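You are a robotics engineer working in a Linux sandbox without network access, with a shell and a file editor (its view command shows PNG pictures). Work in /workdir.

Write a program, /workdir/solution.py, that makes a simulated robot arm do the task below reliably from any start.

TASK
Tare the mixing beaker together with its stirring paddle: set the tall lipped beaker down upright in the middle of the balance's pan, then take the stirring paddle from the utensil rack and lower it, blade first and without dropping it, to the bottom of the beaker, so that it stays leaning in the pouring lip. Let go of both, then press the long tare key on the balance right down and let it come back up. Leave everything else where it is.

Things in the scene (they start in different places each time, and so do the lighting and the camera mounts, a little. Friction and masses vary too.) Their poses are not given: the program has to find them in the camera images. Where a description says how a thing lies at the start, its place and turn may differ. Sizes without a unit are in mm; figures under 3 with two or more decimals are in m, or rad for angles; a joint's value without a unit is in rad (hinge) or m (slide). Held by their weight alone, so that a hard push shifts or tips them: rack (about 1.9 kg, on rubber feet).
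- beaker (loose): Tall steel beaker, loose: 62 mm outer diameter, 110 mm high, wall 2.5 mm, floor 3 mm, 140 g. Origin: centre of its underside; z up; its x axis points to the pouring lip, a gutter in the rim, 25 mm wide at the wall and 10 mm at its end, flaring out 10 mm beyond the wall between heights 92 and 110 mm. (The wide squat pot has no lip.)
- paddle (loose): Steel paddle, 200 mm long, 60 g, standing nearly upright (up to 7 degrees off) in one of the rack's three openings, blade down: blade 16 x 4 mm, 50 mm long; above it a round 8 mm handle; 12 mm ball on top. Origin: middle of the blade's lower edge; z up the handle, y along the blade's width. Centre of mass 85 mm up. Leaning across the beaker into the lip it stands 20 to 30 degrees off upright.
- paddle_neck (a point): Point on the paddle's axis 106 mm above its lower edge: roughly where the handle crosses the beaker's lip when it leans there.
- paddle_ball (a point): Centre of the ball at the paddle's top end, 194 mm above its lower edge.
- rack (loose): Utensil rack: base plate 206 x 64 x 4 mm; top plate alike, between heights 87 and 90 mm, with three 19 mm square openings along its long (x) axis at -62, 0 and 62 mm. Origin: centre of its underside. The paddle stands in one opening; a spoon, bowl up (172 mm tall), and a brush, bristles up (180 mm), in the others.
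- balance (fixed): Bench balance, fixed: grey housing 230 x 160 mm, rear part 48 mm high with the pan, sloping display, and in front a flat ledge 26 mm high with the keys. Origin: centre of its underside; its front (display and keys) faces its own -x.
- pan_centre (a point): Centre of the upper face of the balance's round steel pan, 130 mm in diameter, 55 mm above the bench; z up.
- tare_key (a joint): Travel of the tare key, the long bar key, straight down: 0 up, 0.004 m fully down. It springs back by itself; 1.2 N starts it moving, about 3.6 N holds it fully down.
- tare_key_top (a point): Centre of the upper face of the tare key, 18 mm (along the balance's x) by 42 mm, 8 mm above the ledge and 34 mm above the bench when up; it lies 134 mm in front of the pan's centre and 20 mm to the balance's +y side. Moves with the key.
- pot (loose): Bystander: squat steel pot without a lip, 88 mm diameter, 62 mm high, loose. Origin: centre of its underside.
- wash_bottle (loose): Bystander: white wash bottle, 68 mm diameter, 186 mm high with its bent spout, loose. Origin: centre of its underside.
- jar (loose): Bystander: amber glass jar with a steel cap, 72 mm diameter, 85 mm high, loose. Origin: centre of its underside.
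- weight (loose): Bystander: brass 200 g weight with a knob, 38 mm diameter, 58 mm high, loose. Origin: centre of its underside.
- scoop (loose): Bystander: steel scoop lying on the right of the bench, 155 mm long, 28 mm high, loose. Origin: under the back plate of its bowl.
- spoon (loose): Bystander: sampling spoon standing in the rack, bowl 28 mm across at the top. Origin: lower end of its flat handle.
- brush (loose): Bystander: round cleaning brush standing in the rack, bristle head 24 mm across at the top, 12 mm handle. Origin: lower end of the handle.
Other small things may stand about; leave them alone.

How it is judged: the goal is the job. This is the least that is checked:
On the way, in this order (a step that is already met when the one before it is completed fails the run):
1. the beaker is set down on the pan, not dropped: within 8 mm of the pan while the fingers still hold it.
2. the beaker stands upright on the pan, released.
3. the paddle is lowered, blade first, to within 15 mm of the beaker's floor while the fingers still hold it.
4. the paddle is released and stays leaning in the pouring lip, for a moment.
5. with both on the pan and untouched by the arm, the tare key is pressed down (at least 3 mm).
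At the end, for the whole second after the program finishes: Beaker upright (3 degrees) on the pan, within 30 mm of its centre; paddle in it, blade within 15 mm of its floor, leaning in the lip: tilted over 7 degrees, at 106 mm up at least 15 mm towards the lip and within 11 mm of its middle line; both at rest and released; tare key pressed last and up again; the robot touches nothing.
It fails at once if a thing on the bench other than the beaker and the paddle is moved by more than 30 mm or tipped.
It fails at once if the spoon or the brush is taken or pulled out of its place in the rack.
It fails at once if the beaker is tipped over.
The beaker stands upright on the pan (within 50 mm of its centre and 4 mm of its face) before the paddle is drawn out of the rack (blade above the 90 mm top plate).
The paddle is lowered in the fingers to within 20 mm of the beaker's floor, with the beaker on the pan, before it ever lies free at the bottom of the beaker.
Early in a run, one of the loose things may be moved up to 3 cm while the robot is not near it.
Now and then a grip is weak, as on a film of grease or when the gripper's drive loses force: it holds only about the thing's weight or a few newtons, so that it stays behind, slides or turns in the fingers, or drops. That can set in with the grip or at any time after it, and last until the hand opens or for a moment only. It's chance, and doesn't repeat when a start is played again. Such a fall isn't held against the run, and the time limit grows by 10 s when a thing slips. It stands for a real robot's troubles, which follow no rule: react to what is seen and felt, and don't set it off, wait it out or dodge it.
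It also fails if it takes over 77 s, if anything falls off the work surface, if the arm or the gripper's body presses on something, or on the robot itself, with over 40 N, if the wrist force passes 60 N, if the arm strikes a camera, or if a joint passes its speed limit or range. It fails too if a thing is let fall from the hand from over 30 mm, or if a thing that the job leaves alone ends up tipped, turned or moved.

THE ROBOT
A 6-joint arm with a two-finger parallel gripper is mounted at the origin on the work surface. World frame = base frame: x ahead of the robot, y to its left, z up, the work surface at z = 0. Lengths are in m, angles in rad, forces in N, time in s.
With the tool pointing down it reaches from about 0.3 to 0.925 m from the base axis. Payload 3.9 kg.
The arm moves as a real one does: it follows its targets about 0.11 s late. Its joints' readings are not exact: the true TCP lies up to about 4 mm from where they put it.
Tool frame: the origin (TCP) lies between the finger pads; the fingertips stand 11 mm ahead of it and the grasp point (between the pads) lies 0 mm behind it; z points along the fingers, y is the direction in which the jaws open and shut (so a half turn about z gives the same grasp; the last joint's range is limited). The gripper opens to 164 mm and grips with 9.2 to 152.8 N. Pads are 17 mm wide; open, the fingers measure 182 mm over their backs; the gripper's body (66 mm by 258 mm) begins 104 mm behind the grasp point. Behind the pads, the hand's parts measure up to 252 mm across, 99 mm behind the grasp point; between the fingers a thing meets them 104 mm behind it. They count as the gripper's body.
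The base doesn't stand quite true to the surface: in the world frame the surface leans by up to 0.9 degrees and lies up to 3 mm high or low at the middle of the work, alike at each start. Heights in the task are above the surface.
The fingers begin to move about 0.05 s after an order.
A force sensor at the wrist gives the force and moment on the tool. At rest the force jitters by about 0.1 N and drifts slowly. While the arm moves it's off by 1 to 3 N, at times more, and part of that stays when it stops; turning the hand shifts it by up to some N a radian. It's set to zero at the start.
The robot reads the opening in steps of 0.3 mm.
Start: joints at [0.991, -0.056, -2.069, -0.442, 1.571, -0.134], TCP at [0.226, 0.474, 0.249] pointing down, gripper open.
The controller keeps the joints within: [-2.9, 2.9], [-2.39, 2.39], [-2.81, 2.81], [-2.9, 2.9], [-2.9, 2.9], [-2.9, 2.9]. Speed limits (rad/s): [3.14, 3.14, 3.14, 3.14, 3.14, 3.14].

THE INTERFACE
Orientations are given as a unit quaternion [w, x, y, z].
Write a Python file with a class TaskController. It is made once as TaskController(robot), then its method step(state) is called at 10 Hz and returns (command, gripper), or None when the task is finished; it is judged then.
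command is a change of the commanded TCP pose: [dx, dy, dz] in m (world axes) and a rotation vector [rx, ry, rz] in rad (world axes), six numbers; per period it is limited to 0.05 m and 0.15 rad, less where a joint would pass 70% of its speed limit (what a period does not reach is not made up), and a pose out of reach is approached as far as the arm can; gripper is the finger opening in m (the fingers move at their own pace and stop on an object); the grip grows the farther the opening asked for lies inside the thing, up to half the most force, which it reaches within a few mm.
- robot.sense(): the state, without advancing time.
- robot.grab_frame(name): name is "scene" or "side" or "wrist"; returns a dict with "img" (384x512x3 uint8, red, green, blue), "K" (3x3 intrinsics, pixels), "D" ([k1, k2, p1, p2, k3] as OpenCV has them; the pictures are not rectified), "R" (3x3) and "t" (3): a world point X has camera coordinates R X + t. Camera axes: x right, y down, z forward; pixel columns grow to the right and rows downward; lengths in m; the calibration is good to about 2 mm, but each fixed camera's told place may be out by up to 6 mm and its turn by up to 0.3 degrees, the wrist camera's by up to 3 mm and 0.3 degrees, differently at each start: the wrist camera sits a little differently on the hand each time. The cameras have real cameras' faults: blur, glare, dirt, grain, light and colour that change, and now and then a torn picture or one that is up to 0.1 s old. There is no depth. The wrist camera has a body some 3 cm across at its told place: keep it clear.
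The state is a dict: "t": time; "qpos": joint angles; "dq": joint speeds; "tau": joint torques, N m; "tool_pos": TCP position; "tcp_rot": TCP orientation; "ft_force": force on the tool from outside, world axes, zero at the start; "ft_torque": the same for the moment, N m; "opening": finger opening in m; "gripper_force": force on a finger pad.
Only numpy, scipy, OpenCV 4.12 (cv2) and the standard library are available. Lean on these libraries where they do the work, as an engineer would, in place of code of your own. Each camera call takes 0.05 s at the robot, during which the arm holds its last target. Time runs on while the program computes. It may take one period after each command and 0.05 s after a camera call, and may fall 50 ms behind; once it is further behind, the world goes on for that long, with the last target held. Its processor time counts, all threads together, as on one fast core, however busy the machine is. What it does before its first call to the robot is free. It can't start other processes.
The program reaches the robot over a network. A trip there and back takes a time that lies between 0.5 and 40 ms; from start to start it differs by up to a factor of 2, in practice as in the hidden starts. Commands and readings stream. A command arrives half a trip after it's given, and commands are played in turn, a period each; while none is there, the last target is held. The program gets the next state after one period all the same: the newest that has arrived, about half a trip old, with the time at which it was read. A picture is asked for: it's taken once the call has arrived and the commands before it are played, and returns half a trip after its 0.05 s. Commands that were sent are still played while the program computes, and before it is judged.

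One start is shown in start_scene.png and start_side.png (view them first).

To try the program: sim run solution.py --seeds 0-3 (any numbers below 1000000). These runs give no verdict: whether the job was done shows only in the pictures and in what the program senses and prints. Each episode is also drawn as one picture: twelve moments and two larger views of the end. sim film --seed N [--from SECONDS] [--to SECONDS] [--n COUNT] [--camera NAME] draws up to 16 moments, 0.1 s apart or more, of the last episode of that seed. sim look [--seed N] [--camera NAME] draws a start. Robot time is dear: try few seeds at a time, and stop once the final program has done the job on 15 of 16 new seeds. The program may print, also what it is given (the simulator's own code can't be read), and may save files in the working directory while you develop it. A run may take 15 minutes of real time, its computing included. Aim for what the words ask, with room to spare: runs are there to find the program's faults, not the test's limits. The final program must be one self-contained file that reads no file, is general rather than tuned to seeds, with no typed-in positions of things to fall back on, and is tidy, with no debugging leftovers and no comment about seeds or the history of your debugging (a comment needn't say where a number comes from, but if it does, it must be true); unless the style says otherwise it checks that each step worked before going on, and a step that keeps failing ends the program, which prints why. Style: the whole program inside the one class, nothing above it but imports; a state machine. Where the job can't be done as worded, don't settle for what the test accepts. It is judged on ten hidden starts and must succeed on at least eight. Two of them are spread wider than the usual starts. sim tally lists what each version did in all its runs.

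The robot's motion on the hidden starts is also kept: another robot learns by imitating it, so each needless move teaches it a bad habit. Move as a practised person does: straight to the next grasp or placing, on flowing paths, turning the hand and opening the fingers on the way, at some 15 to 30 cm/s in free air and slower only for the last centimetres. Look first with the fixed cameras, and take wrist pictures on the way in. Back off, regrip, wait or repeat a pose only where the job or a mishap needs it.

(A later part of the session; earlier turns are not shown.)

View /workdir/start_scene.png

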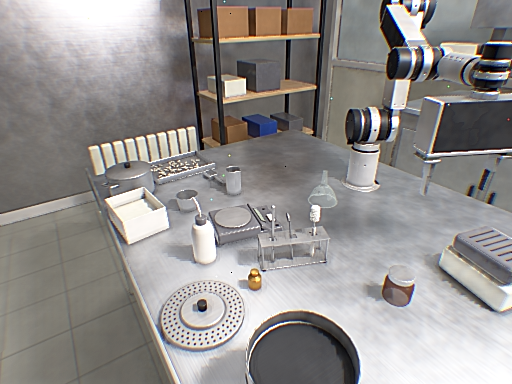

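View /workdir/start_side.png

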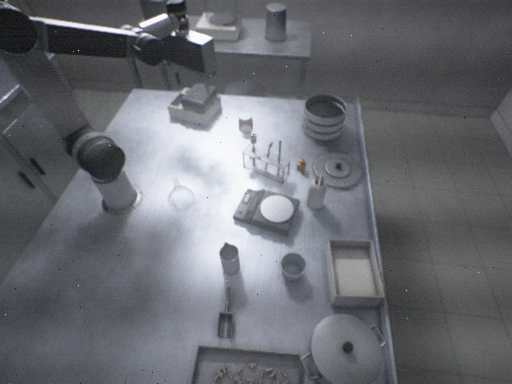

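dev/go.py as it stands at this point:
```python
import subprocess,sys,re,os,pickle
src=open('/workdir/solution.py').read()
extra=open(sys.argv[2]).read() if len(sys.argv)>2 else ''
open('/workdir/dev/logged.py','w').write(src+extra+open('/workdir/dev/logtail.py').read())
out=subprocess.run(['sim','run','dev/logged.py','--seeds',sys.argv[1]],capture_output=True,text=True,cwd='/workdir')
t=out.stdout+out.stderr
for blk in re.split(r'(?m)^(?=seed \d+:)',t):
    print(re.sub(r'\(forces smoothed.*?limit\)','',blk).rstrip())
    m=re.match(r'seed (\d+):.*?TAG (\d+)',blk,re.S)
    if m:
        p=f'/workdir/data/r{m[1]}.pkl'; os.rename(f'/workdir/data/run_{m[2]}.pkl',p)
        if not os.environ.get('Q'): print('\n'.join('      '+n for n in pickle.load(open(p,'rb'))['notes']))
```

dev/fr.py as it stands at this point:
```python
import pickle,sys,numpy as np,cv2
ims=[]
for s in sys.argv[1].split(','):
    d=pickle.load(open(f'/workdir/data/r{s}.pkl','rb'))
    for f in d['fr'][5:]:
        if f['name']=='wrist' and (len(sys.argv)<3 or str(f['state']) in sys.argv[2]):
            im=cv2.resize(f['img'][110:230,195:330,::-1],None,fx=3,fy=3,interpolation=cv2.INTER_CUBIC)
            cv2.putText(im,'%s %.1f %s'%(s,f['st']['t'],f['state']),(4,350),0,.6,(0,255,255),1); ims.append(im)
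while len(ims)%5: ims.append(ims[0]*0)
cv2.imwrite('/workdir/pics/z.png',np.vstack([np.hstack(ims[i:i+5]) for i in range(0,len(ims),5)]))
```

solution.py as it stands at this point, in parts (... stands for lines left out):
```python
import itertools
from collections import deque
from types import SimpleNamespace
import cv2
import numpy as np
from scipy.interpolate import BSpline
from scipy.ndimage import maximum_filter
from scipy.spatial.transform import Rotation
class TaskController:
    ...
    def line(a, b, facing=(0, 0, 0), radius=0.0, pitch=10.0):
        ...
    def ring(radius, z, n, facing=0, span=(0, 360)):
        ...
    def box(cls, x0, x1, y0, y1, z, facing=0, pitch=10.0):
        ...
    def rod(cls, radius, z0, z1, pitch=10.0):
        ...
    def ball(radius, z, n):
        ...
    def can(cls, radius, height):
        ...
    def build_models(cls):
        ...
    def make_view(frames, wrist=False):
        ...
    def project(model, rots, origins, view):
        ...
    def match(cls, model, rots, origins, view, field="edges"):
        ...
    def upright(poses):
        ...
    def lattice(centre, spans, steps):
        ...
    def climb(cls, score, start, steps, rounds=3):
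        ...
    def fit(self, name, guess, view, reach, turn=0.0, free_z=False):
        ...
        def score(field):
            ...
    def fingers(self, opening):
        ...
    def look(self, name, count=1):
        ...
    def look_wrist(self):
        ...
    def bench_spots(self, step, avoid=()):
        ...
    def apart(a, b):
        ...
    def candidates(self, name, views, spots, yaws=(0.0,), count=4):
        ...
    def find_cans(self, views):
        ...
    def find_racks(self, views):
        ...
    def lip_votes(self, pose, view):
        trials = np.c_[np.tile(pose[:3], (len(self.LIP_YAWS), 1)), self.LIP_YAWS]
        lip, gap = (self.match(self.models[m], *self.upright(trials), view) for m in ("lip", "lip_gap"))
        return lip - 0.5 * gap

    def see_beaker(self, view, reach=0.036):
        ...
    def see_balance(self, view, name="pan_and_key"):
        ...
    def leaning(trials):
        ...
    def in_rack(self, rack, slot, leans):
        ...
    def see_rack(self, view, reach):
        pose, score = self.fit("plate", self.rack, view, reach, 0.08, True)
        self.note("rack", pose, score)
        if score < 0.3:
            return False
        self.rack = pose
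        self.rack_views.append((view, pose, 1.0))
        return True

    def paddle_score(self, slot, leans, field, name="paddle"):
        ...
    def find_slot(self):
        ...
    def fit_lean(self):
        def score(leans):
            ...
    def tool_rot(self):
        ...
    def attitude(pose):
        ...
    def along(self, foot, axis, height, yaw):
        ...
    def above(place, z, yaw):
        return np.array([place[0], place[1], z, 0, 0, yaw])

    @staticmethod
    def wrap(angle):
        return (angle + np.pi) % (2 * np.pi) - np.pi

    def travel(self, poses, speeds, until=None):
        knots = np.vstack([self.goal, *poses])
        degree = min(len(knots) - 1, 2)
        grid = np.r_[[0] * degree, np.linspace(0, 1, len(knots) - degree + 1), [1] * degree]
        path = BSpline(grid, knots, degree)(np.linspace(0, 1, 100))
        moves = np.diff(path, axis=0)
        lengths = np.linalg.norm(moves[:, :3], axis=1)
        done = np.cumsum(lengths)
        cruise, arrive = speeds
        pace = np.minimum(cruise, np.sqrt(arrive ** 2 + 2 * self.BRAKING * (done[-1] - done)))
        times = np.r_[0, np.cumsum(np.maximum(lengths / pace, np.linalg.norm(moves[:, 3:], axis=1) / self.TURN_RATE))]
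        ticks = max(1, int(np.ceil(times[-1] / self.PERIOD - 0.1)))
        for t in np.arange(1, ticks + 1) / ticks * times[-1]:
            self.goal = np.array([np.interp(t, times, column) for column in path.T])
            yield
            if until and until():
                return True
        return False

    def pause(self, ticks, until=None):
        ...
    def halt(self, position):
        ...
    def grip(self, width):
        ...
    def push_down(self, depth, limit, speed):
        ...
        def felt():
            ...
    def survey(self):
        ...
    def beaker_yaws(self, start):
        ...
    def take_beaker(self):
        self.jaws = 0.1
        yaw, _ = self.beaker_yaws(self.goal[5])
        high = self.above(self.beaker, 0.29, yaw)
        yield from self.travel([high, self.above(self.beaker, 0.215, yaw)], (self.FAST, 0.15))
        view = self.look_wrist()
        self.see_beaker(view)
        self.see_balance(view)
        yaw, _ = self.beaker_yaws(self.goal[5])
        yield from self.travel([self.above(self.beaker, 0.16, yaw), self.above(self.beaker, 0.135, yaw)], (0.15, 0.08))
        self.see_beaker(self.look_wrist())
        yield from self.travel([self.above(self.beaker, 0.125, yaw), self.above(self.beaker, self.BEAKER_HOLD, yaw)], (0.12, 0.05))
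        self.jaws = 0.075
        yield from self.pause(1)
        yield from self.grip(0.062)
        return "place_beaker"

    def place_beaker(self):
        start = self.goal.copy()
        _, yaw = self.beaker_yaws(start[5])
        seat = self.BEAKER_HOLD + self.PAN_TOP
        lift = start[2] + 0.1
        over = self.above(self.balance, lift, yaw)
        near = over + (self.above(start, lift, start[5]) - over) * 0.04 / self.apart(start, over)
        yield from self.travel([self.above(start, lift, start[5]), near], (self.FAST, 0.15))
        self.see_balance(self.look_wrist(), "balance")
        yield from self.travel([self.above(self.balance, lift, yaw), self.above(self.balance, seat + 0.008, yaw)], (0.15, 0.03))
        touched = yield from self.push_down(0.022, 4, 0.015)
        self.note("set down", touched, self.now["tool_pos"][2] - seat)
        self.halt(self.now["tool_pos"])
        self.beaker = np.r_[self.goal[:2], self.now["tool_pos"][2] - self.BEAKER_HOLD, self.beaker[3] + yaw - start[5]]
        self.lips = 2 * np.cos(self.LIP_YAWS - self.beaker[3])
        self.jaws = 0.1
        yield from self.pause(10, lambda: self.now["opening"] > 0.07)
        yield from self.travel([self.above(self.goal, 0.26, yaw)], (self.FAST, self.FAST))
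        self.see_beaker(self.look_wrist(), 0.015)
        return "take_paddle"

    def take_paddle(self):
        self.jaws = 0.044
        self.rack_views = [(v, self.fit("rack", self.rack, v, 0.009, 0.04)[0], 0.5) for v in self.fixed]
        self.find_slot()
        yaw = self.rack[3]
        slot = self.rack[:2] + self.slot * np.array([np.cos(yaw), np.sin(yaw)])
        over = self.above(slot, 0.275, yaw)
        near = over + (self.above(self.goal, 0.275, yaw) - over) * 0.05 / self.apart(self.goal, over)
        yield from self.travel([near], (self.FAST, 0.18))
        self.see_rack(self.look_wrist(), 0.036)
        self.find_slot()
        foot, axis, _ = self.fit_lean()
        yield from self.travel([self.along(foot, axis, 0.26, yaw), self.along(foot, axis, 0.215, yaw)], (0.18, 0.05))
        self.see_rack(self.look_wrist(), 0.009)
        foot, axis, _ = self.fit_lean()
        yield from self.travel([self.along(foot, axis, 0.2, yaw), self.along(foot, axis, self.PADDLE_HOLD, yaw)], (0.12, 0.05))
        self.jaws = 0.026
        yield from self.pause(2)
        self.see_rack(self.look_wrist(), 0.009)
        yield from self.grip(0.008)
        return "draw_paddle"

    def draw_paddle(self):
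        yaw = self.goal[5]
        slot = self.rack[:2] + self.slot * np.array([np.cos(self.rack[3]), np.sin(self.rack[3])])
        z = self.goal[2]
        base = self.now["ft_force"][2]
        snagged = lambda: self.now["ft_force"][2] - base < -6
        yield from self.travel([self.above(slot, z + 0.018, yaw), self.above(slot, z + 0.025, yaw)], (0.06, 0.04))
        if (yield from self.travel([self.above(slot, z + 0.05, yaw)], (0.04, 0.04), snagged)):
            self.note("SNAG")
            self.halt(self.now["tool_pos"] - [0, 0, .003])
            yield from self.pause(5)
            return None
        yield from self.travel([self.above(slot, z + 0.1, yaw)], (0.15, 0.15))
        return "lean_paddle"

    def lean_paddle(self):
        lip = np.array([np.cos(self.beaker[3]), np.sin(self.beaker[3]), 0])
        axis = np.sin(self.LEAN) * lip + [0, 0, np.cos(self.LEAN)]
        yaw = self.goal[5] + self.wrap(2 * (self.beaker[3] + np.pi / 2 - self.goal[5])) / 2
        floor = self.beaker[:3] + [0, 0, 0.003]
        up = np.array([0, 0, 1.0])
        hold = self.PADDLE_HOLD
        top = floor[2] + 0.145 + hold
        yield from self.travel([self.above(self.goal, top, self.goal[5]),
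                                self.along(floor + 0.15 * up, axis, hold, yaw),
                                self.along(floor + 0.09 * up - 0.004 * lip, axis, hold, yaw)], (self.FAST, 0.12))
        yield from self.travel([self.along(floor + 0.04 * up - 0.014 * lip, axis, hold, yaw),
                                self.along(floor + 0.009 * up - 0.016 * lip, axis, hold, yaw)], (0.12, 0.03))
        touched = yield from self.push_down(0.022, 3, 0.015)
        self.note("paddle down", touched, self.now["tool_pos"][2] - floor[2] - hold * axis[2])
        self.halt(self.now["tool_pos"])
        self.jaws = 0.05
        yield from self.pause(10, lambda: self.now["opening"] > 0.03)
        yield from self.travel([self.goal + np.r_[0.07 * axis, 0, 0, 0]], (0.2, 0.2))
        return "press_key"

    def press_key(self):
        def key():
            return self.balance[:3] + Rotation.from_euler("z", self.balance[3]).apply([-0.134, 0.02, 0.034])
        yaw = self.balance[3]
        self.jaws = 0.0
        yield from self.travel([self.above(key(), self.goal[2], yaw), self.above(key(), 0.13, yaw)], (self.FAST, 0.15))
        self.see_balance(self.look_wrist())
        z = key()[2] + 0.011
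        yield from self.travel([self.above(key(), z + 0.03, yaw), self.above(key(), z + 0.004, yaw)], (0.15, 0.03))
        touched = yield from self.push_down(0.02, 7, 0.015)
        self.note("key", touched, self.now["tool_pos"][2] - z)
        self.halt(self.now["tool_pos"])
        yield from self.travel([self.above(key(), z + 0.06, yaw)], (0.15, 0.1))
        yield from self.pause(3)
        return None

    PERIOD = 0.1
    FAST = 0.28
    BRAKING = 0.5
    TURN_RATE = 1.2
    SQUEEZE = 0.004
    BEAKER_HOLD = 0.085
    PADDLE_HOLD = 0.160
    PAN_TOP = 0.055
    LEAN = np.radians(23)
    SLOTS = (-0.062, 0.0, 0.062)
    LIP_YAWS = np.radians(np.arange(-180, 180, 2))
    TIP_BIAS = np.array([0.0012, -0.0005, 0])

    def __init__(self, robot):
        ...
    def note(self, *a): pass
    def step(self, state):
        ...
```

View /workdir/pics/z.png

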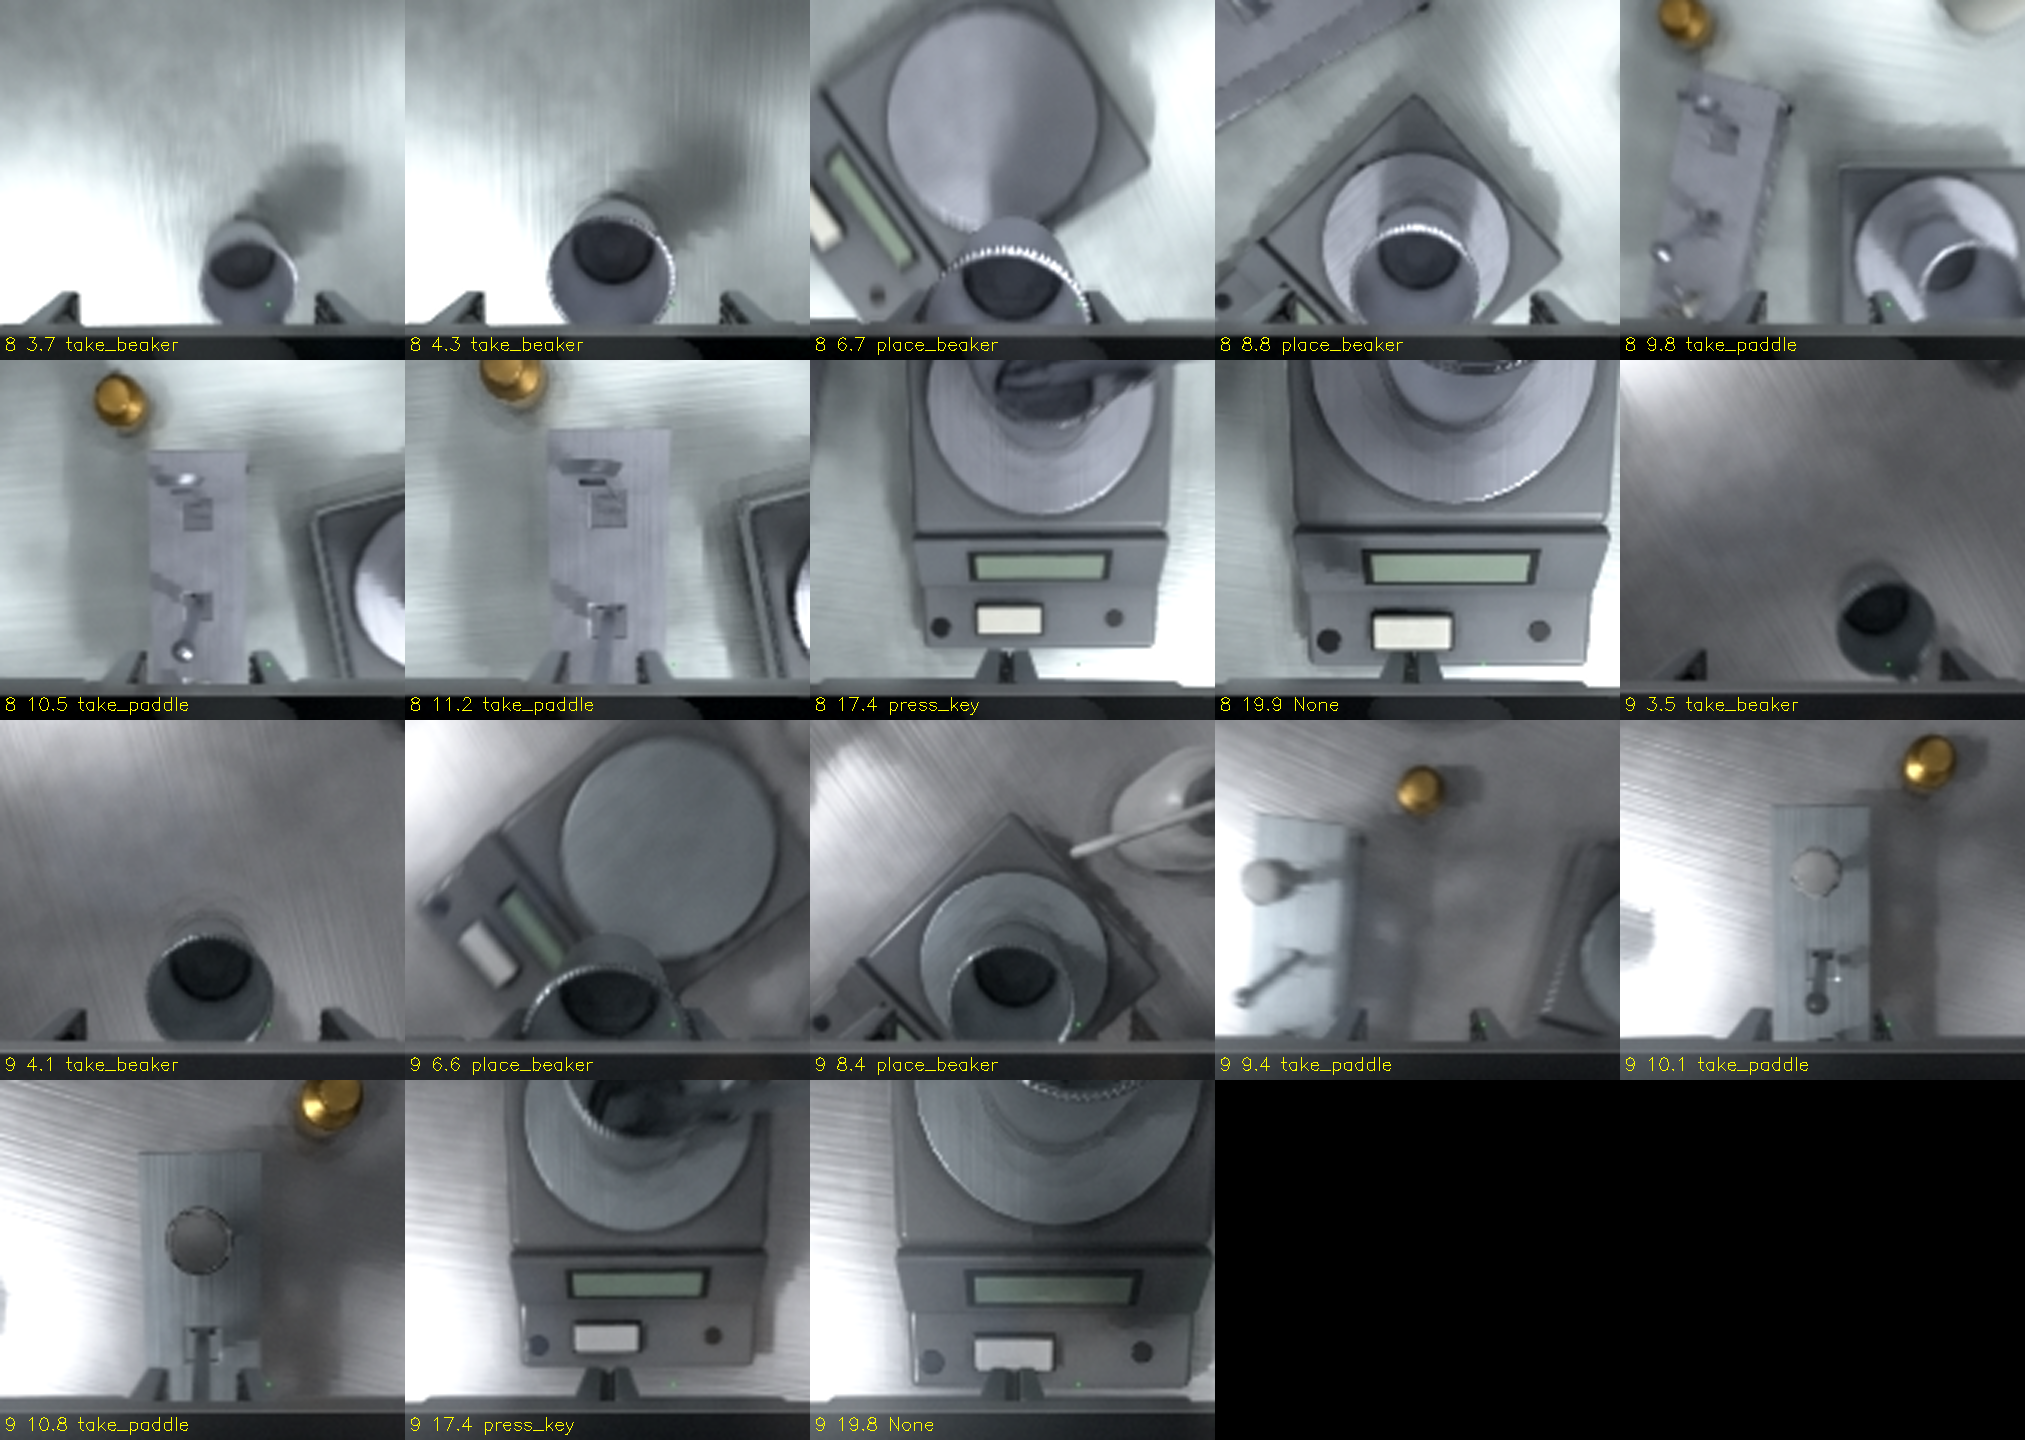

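```bash
cd /workdir; python3 - <<'E'
s=open('solution.py').read()
def rep(a,b,n=1):
    global s
    assert s.count(a)>=1,a
    s=s.replace(a,b)
rep('''    def travel(self, poses, speeds, until=None):
        knots = np.vstack([self.goal, *poses])
''','''    def travel(self, poses, speeds, until=None, blend=0.15):
        knots = [self.goal]
        for i, (a, b) in enumerate(itertools.pairwise([self.goal, *poses])):
            length = np.linalg.norm(b[:3] - a[:3])
            if length > 2 * blend:
                knots += [a + (b - a) * 2 * blend / length] if i > 0 else []
                knots += [b + (a - b) * 2 * blend / length] if i < len(poses) - 1 and (i == 0 or length > 4 * blend) else []
            knots.append(b)
        knots = np.array(knots)
''')
rep('''        return lip - 0.5 * gap
''','''        _, rows, *_ = self.project(self.models["lip"], *self.upright(trials), view)
        return (lip - 0.5 * gap - 0.2) * (rows.max(1) < view.rows)
''')
rep('''high = self.above(self.beaker, 0.29, yaw)
        yield from self.travel([high, self.above(self.beaker, 0.215, yaw)], (self.FAST, 0.15))''','''back = self.beaker[:2] - 0.03 * np.array([np.cos(yaw), np.sin(yaw)])
        yield from self.travel([self.above(back, 0.27, yaw), self.above(back, 0.2, yaw)], (self.FAST, 0.1), blend=0.06)''')
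rep("near], (self.FAST, 0.15))","near], (self.FAST, 0.15), blend=0.03)")
rep("seat + 0.008","seat + 0.007"); rep("push_down(0.022, 4, 0.015)","push_down(0.022, 3, 0.008)")
rep("push_down(0.022, 3, 0.015)","push_down(0.022, 2, 0.012)")
rep("push_down(0.02, 7, 0.015)","push_down(0.02, 5, 0.005)")
rep('self.fit("plate", self.rack, view, reach, 0.08, True)','self.fit("plate", self.rack, view, reach, 0.08)')
rep("if score < 0.3:","if score < 0.2:")
rep("self.jaws = 0.044\n","self.jaws = 0.044\n        self.rack[2] = self.balance[2]\n")
rep('''        self.see_rack(self.look_wrist(), 0.036)
''','''        view = self.look_wrist()
        self.see_rack(view, 0.036)
        self.see_beaker(view, 0.01)
''')
rep("top = floor[2] + 0.145 + hold","top = 0.21 + hold")
rep("0.004 * lip, axis, hold, yaw)], (self.FAST, 0.12))","0.004 * lip, axis, hold, yaw)], (self.FAST, 0.12), blend=0.035)")
rep("PADDLE_HOLD = 0.160","PADDLE_HOLD = 0.166")
open('solution.py','w').write(s)
E
cat > dev/grips.py <<'E'
import pickle,sys,numpy as np,itertools
for s in sys.argv[1].split(','):
    d=pickle.load(open(f'/workdir/data/r{s}.pkl','rb')); L=d['log']
    for st in (('place_beaker',),('draw_paddle','lean_paddle')):
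        ls=[l for l in L if l['state'] in st and l['jaws']<l['opening']+.004]
        print(s,st[0],' '.join('%s/%sx%d'%(k[0],k[1],len(list(g))) for k,g in itertools.groupby(ls,lambda l:('%.1f'%(l['opening']*1e3),int(l['gripper_force']/3)*3))))
    ls=[l for l in L if l['state']=='draw_paddle']
    if ls: print('   Fz',' '.join('%.1f'%(l['ft_force'][2]-ls[0]['ft_force'][2]) for l in ls))
E
python3 dev/go.py 9-13; python3 dev/grips.py 9,10,11,12,13;python3 dev/fr.py 10,11,12,13 take_paddle,take_beaker
```

View /workdir/pics/z.png

```text

seed 9: ran (24.12 s, 0.59 s of it while the program computed)
  peaks : {'wrist_N': 16.9, 'joint_speed': 0.35}
  printed:
    TAG 50446536
        0.0 survey [ 0.696  -0.004   0.      0.1397] [ 0.378  -0.226   0.     -1.5708] [0.588  0.262  0.     0.2792]
        0.0 == survey
        1.0 == take_beaker
        4.0 beaker [ 0.4011 -0.2232  0.     -1.5708] 0.7928
        4.0 lip -98 0.3935 -94
        4.0 balance [ 0.6993 -0.0145  0.      0.0972] 0.6021
        4.6 beaker [ 0.4011 -0.2228  0.     -1.6406] 0.6705
        4.6 lip -178 -0 -94
        5.7 grip 61.49 76.22
        5.7 == place_beaker
        7.3 balance [ 0.7018 -0.008  -0.0005  0.1472] 0.787
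        8.7 set down True 0.004517
        9.3 beaker [ 0.7029 -0.0084  0.0595 -1.782 ] 0.5891
        9.3 lip -180 -0 -102
        9.3 slot 0 [0.236  0.5616 0.2947] [0.1347 0.328  0.4139] [-2.4 -0.8 -6.  -2. ]
        9.3 == take_paddle
       10.3 rack [ 0.5905  0.2548 -0.0005  0.3342] 0.2949
       10.3 beaker [ 0.7031 -0.0094  0.0595 -1.7802] 0.4992
       10.3 lip -94 0.2255 -96
       10.3 slot 0 [0.118  0.5939 0.2445] [0.0674 0.2837 0.4997] [-1.6  0.8 -4.   2. ]
       10.3 lean [-0.1  1.8 -3.5  2.5] 0.6018
       11.0 rack [ 0.5905  0.2578 -0.0005  0.2917] 0.3323
       11.0 lean [-0.1   0.3  -3.75  2.  ] 0.6575
       11.7 rack [ 0.5895  0.2583 -0.0005  0.2892] 0.2446
       12.2 grip 7.781 76.4
       12.2 == draw_paddle
       13.8 == lean_paddle
       17.6 paddle down True -0.0006608
       18.3 == press_key
       19.3 balance [ 0.7028 -0.0078 -0.      0.1472] 0.7789
       21.9 key True -0.003155
       22.6 == None
       22.6 mount [-1.9  1.8  0. ]
seed 10: ran (22.04 s, 0.39 s of it while the program computed)
  peaks : {'wrist_N': 19.32, 'joint_speed': 0.48}
  printed:
    TAG 51250650
        0.0 survey [ 0.618   0.046   0.     -0.1744] [0.436  0.33   0.     2.1991] [ 0.568  -0.167   0.      0.6283]
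        0.0 == survey
        0.8 == take_beaker
        2.1 beaker [0.4365 0.3266 0.     2.1991] 0.8033
        2.1 lip 128 0.5356 128
        2.1 balance [ 0.591   0.019  -0.03   -0.3644] 0
        2.6 beaker [0.436  0.3271 0.     2.234 ] 0.6287
        2.6 lip 128 0.3717 128
        3.7 grip 61.49 76.33
        3.7 == place_beaker
        5.2 balance [ 0.6193  0.04    0.005  -0.1769] 0.3017
        6.4 set down True 0.005387
        7.0 beaker [0.6179 0.0464 0.0604 1.1074] 0.4616
        7.0 lip 64 0.3458 64
        7.0 slot -0.062 [0.4881 0.3241 0.2669] [0.272  0.5158 0.1392] [-0.8  2.4 -2.   6. ]
        7.0 == take_paddle
        8.0 rack [ 0.5679 -0.1685  0.      0.6333] 0.2818
        8.0 beaker [0.6149 0.0429 0.0604 1.117 ] 0.7466
        8.0 lip 66 0.6227 66
        8.0 slot -0.062 [0.244  0.3242 0.2378] [0.136  0.4401 0.1354] [-0.8  2.4 -2.   6. ]
        8.0 lean [ 0.7  -5.1  -1.25  6.25] 0.2417
        8.6 rack [ 0.5682 -0.1695  0.      0.6333] 0.4287
        8.6 lean [ 4.7  -0.1  -1.25  0.75] 0.4157
        9.4 rack [ 0.5676 -0.1697  0.      0.6383] 0.4694
        9.8 grip 7.781 76.4
        9.8 == draw_paddle
       11.4 == lean_paddle
       15.3 paddle down True -0.002566
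       16.0 == press_key
       17.0 balance [ 0.6223  0.0403 -0.0005 -0.1594] 0.7754
       19.8 key True -0.0042
       20.6 == None
       20.6 mount [-4.  -1.8  0. ]
seed 11: ran (24.4 s, 0.25 s of it while the program computed)
  peaks : {'wrist_N': 20.3, 'joint_speed': 0.43}
  printed:
    TAG 48230853
        0.0 survey [ 0.578  -0.1     0.     -0.2444] [ 0.534  -0.236   0.     -2.6529] [ 0.4     0.216   0.     -0.2792]
        0.0 == survey
        0.6 == take_beaker
        3.7 beaker [ 0.5278 -0.207   0.     -2.6529] 0.8256
        3.7 lip -152 0.6625 -152
        3.7 balance [ 0.58   -0.1    -0.004  -0.2194] 0.9022
        4.4 beaker [ 0.5268 -0.2072  0.     -2.6529] 0.6753
        4.4 lip -180 -0 -152
        5.4 grip 61.49 76.33
        5.4 == place_beaker
        6.1 balance [ 0.5798 -0.0995 -0.0015 -0.2194] 0.5951
        9.6 set down False -0.01295
       10.3 beaker [ 0.5847 -0.0759  0.0421 -2.1009] 0.2372
       10.3 slot 0.062 [0.2194 0.2982 0.4713] [0.3759 0.2092 0.254 ] [-2.4  1.6 -6.   4. ]
       10.3 == take_paddle
       11.3 rack [ 0.3964  0.2182 -0.0015 -0.2367] 0.1525
       11.3 beaker [ 0.5745 -0.0794  0.0421 -2.1009] 0.2377
       11.3 slot 0.062 [0.2194 0.2982 0.4713] [0.3759 0.2092 0.254 ] [-2.4  1.6 -6.   4. ]
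       11.3 lean [-0.4   5.1  -4.    4.25] 0.4748
       12.0 rack [ 0.3968  0.2187 -0.0015 -0.2292] 0.2212
       12.0 lean [-5.4   3.1  -1.    0.75] 0.5479
       12.7 rack [ 0.3975  0.2195 -0.0015 -0.2317] 0.1911
       13.2 grip 7.781 76.39
       13.2 == draw_paddle
       14.8 == lean_paddle
       17.9 paddle down True 0.01238
       18.6 == press_key
       19.5 balance [ 0.5803 -0.099  -0.0005 -0.2219] 0.9259
       22.1 key True -0.003923
       22.9 == None
       22.9 mount [-4.3  1.5  0. ]
seed 12: ran (23.22 s, 0.29 s of it while the program computed)
  peaks : {'wrist_N': 18.08, 'joint_speed': 0.36}
  printed:
    TAG 51317226
        0.0 survey [ 0.652   0.156   0.     -0.1744] [0.438  0.2    0.     3.1067] [ 0.637 -0.266  0.     0.07 ]
        0.0 == survey
        0.7 == take_beaker
        2.2 beaker [0.4419 0.201  0.     3.1067] 0.8096
        2.2 lip 176 0.5517 176
        2.2 balance [ 0.6555  0.1562  0.003  -0.1544] 0.8971
        2.8 beaker [0.4286 0.2113 0.     3.0718] 0.5843
        2.8 lip -180 -0 176
        3.9 grip 61.49 76.39
        3.9 == place_beaker
        5.2 balance [ 0.6555  0.157   0.     -0.1419] 0.5428
        6.5 set down True 0.004765
        7.2 beaker [0.6539 0.1571 0.0598 1.7618] 0.4873
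        7.2 lip 38 0.3673 100
        7.2 slot 0 [0.2794 0.3836 0.3103] [0.505  0.1771 0.1573] [ -5.5  -5.5 -14.  -16. ]
        7.2 == take_paddle
        8.6 rack [ 0.6395 -0.266   0.003   0.07  ] 0.3501
        8.6 beaker [0.6539 0.1556 0.0598 1.7453] 0.4494
        8.6 lip -180 -0 128
        8.6 slot 0 [0.1397 0.4243 0.2378] [0.2525 0.2202 0.1777] [-1.6  0.8 -4.   2. ]
        8.6 lean [-5.1  -3.2  -3.5   1.75] 0.4353
        9.3 rack [ 0.6387 -0.266   0.003   0.0825] 0.4187
        9.3 lean [-5.1  -1.7  -3.25  1.5 ] 0.5109
       10.0 rack [ 0.639  -0.2655  0.003   0.0725] 0.4028
       10.5 grip 8.032 76.39
       10.5 == draw_paddle
       12.1 == lean_paddle
       16.2 paddle down True 0.0007993
       16.9 == press_key
       18.0 balance [ 0.6553  0.1562  0.0005 -0.1569] 0.7639
       21.0 key True -0.005165
       21.8 == None
       21.8 mount [-1.3  0.   0. ]
seed 13: ran (22.87 s, 0.32 s of it while the program computed)
  peaks : {'wrist_N': 16.61, 'joint_speed': 0.39}
  printed:
    TAG 46874343
seed 9 drawn, picture: /workdir/pics/film_34_9.png
seed 10 drawn, picture: /workdir/pics/film_34_10.png
seed 11 drawn, picture: /workdir/pics/film_34_11.png
seed 12 drawn, picture: /workdir/pics/film_34_12.png
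seed 13 drawn, picture: /workdir/pics/film_34_13.png
5 run
        0.0 survey [ 0.574   0.05    0.     -0.1047] [0.566  0.416  0.     1.1868] [ 0.446  -0.235   0.     -0.4362]
        0.0 == survey
        0.7 == take_beaker
        2.2 beaker [0.5648 0.3906 0.     1.1868] 0.799
        2.2 lip 68 0.2212 68
        2.2 balance [ 0.547   0.023  -0.03   -0.2947] 0
        2.7 beaker [0.564  0.3911 0.     1.1868] 0.5395
        2.7 lip 68 0.2397 68
        3.8 grip 61.49 76.38
        3.8 == place_beaker
        5.3 balance [ 0.5797  0.0563  0.0095 -0.2047] 0.2189
        6.8 set down True 0.002501
        7.5 beaker [0.5746 0.0506 0.0575 1.1574] 0.5418
        7.5 lip 66 0.2339 66
        7.5 slot 0 [0.36   0.6311 0.3079] [0.5069 0.3303 0.2211] [-2.4 -1.6 -6.  -4. ]
        7.5 == take_paddle
        8.6 rack [ 0.4208 -0.225   0.     -0.3687] 0.1179
        8.6 beaker [0.5734 0.0461 0.0575 1.1519] 0.5152
        8.6 lip 66 0.6309 66
        8.6 slot 0 [0.36   0.6311 0.3079] [0.5069 0.3303 0.2211] [-2.4 -1.6 -6.  -4. ]
        8.6 lean [-5.4  -2.6  -6.5  -3.25] 0.6407
        9.2 rack [ 0.452  -0.2372  0.     -0.3887] 0.3448
        9.2 lean [-5.4  -0.6  -2.5  -0.25] 0.6225
       10.0 rack [ 0.4533 -0.2367  0.     -0.3812] 0.2922
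       10.4 grip 7.781 76.4
       10.4 == draw_paddle
       12.1 == lean_paddle
       15.8 paddle down True 0.0007116
       16.6 == press_key
       17.6 balance [ 0.5803  0.0465  0.0005 -0.1047] 0.8465
       20.6 key True -0.005796
       21.4 == None
       21.4 mount [-2.8  2.1  0. ]
9 place_beaker 61.5/75x29 98.9/0x1 99.9/0x2
9 draw_paddle 7.8/75x54 48.2/0x1 49.7/0x1 49.9/0x1
   Fz 0.0 2.9 -1.8 -1.7 -1.3 -1.0 -2.0 -1.0 -0.8 -1.4 -0.9 -1.0 -1.2 -2.2 -2.6 -2.1
10 place_beaker 61.5/75x27 99.1/0x1 99.9/0x1
10 draw_paddle 7.8/75x55 48.4/0x1 49.7/0x1 49.9/0x1
   Fz 0.0 2.9 -2.3 -1.1 -0.4 -0.8 -1.0 -1.3 -1.1 -1.0 -1.0 -1.2 -1.8 -1.4 -2.0 -1.5
11 place_beaker 61.5/75x1 62.0/6x1 62.0/3x2 59.0/0x1 58.2/0x1 58.0/0x35 98.4/0x1 99.9/0x2
11 draw_paddle 7.8/75x47 48.4/0x1 49.7/0x1 49.9/0x1
   Fz 0.0 -0.4 -2.7 -2.8 -2.0 -2.3 -2.0 -2.8 -2.6 -2.5 -2.9 -3.0 -2.9 -3.0 -3.1 -3.0
12 place_beaker 61.5/75x25 98.9/0x1 99.9/0x2
12 draw_paddle 8.0/75x1 7.8/75x56 48.2/0x1 49.7/0x1 49.9/0x1
   Fz 0.0 0.2 -2.7 -2.9 -2.5 -1.8 -2.3 -2.7 -2.9 -2.9 -2.5 -1.8 -2.1 -3.2 -3.3 -3.1
13 place_beaker 61.5/75x30 99.1/0x1 99.9/0x2
13 draw_paddle 7.8/75x54 48.4/0x1 49.7/0x1 49.9/0x1
   Fz 0.0 -0.0 -1.2 -2.0 -1.3 -0.7 -1.6 -1.9 -1.2 -1.4 -1.5 -1.5 -1.9 -2.1 -2.3 -1.7
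```

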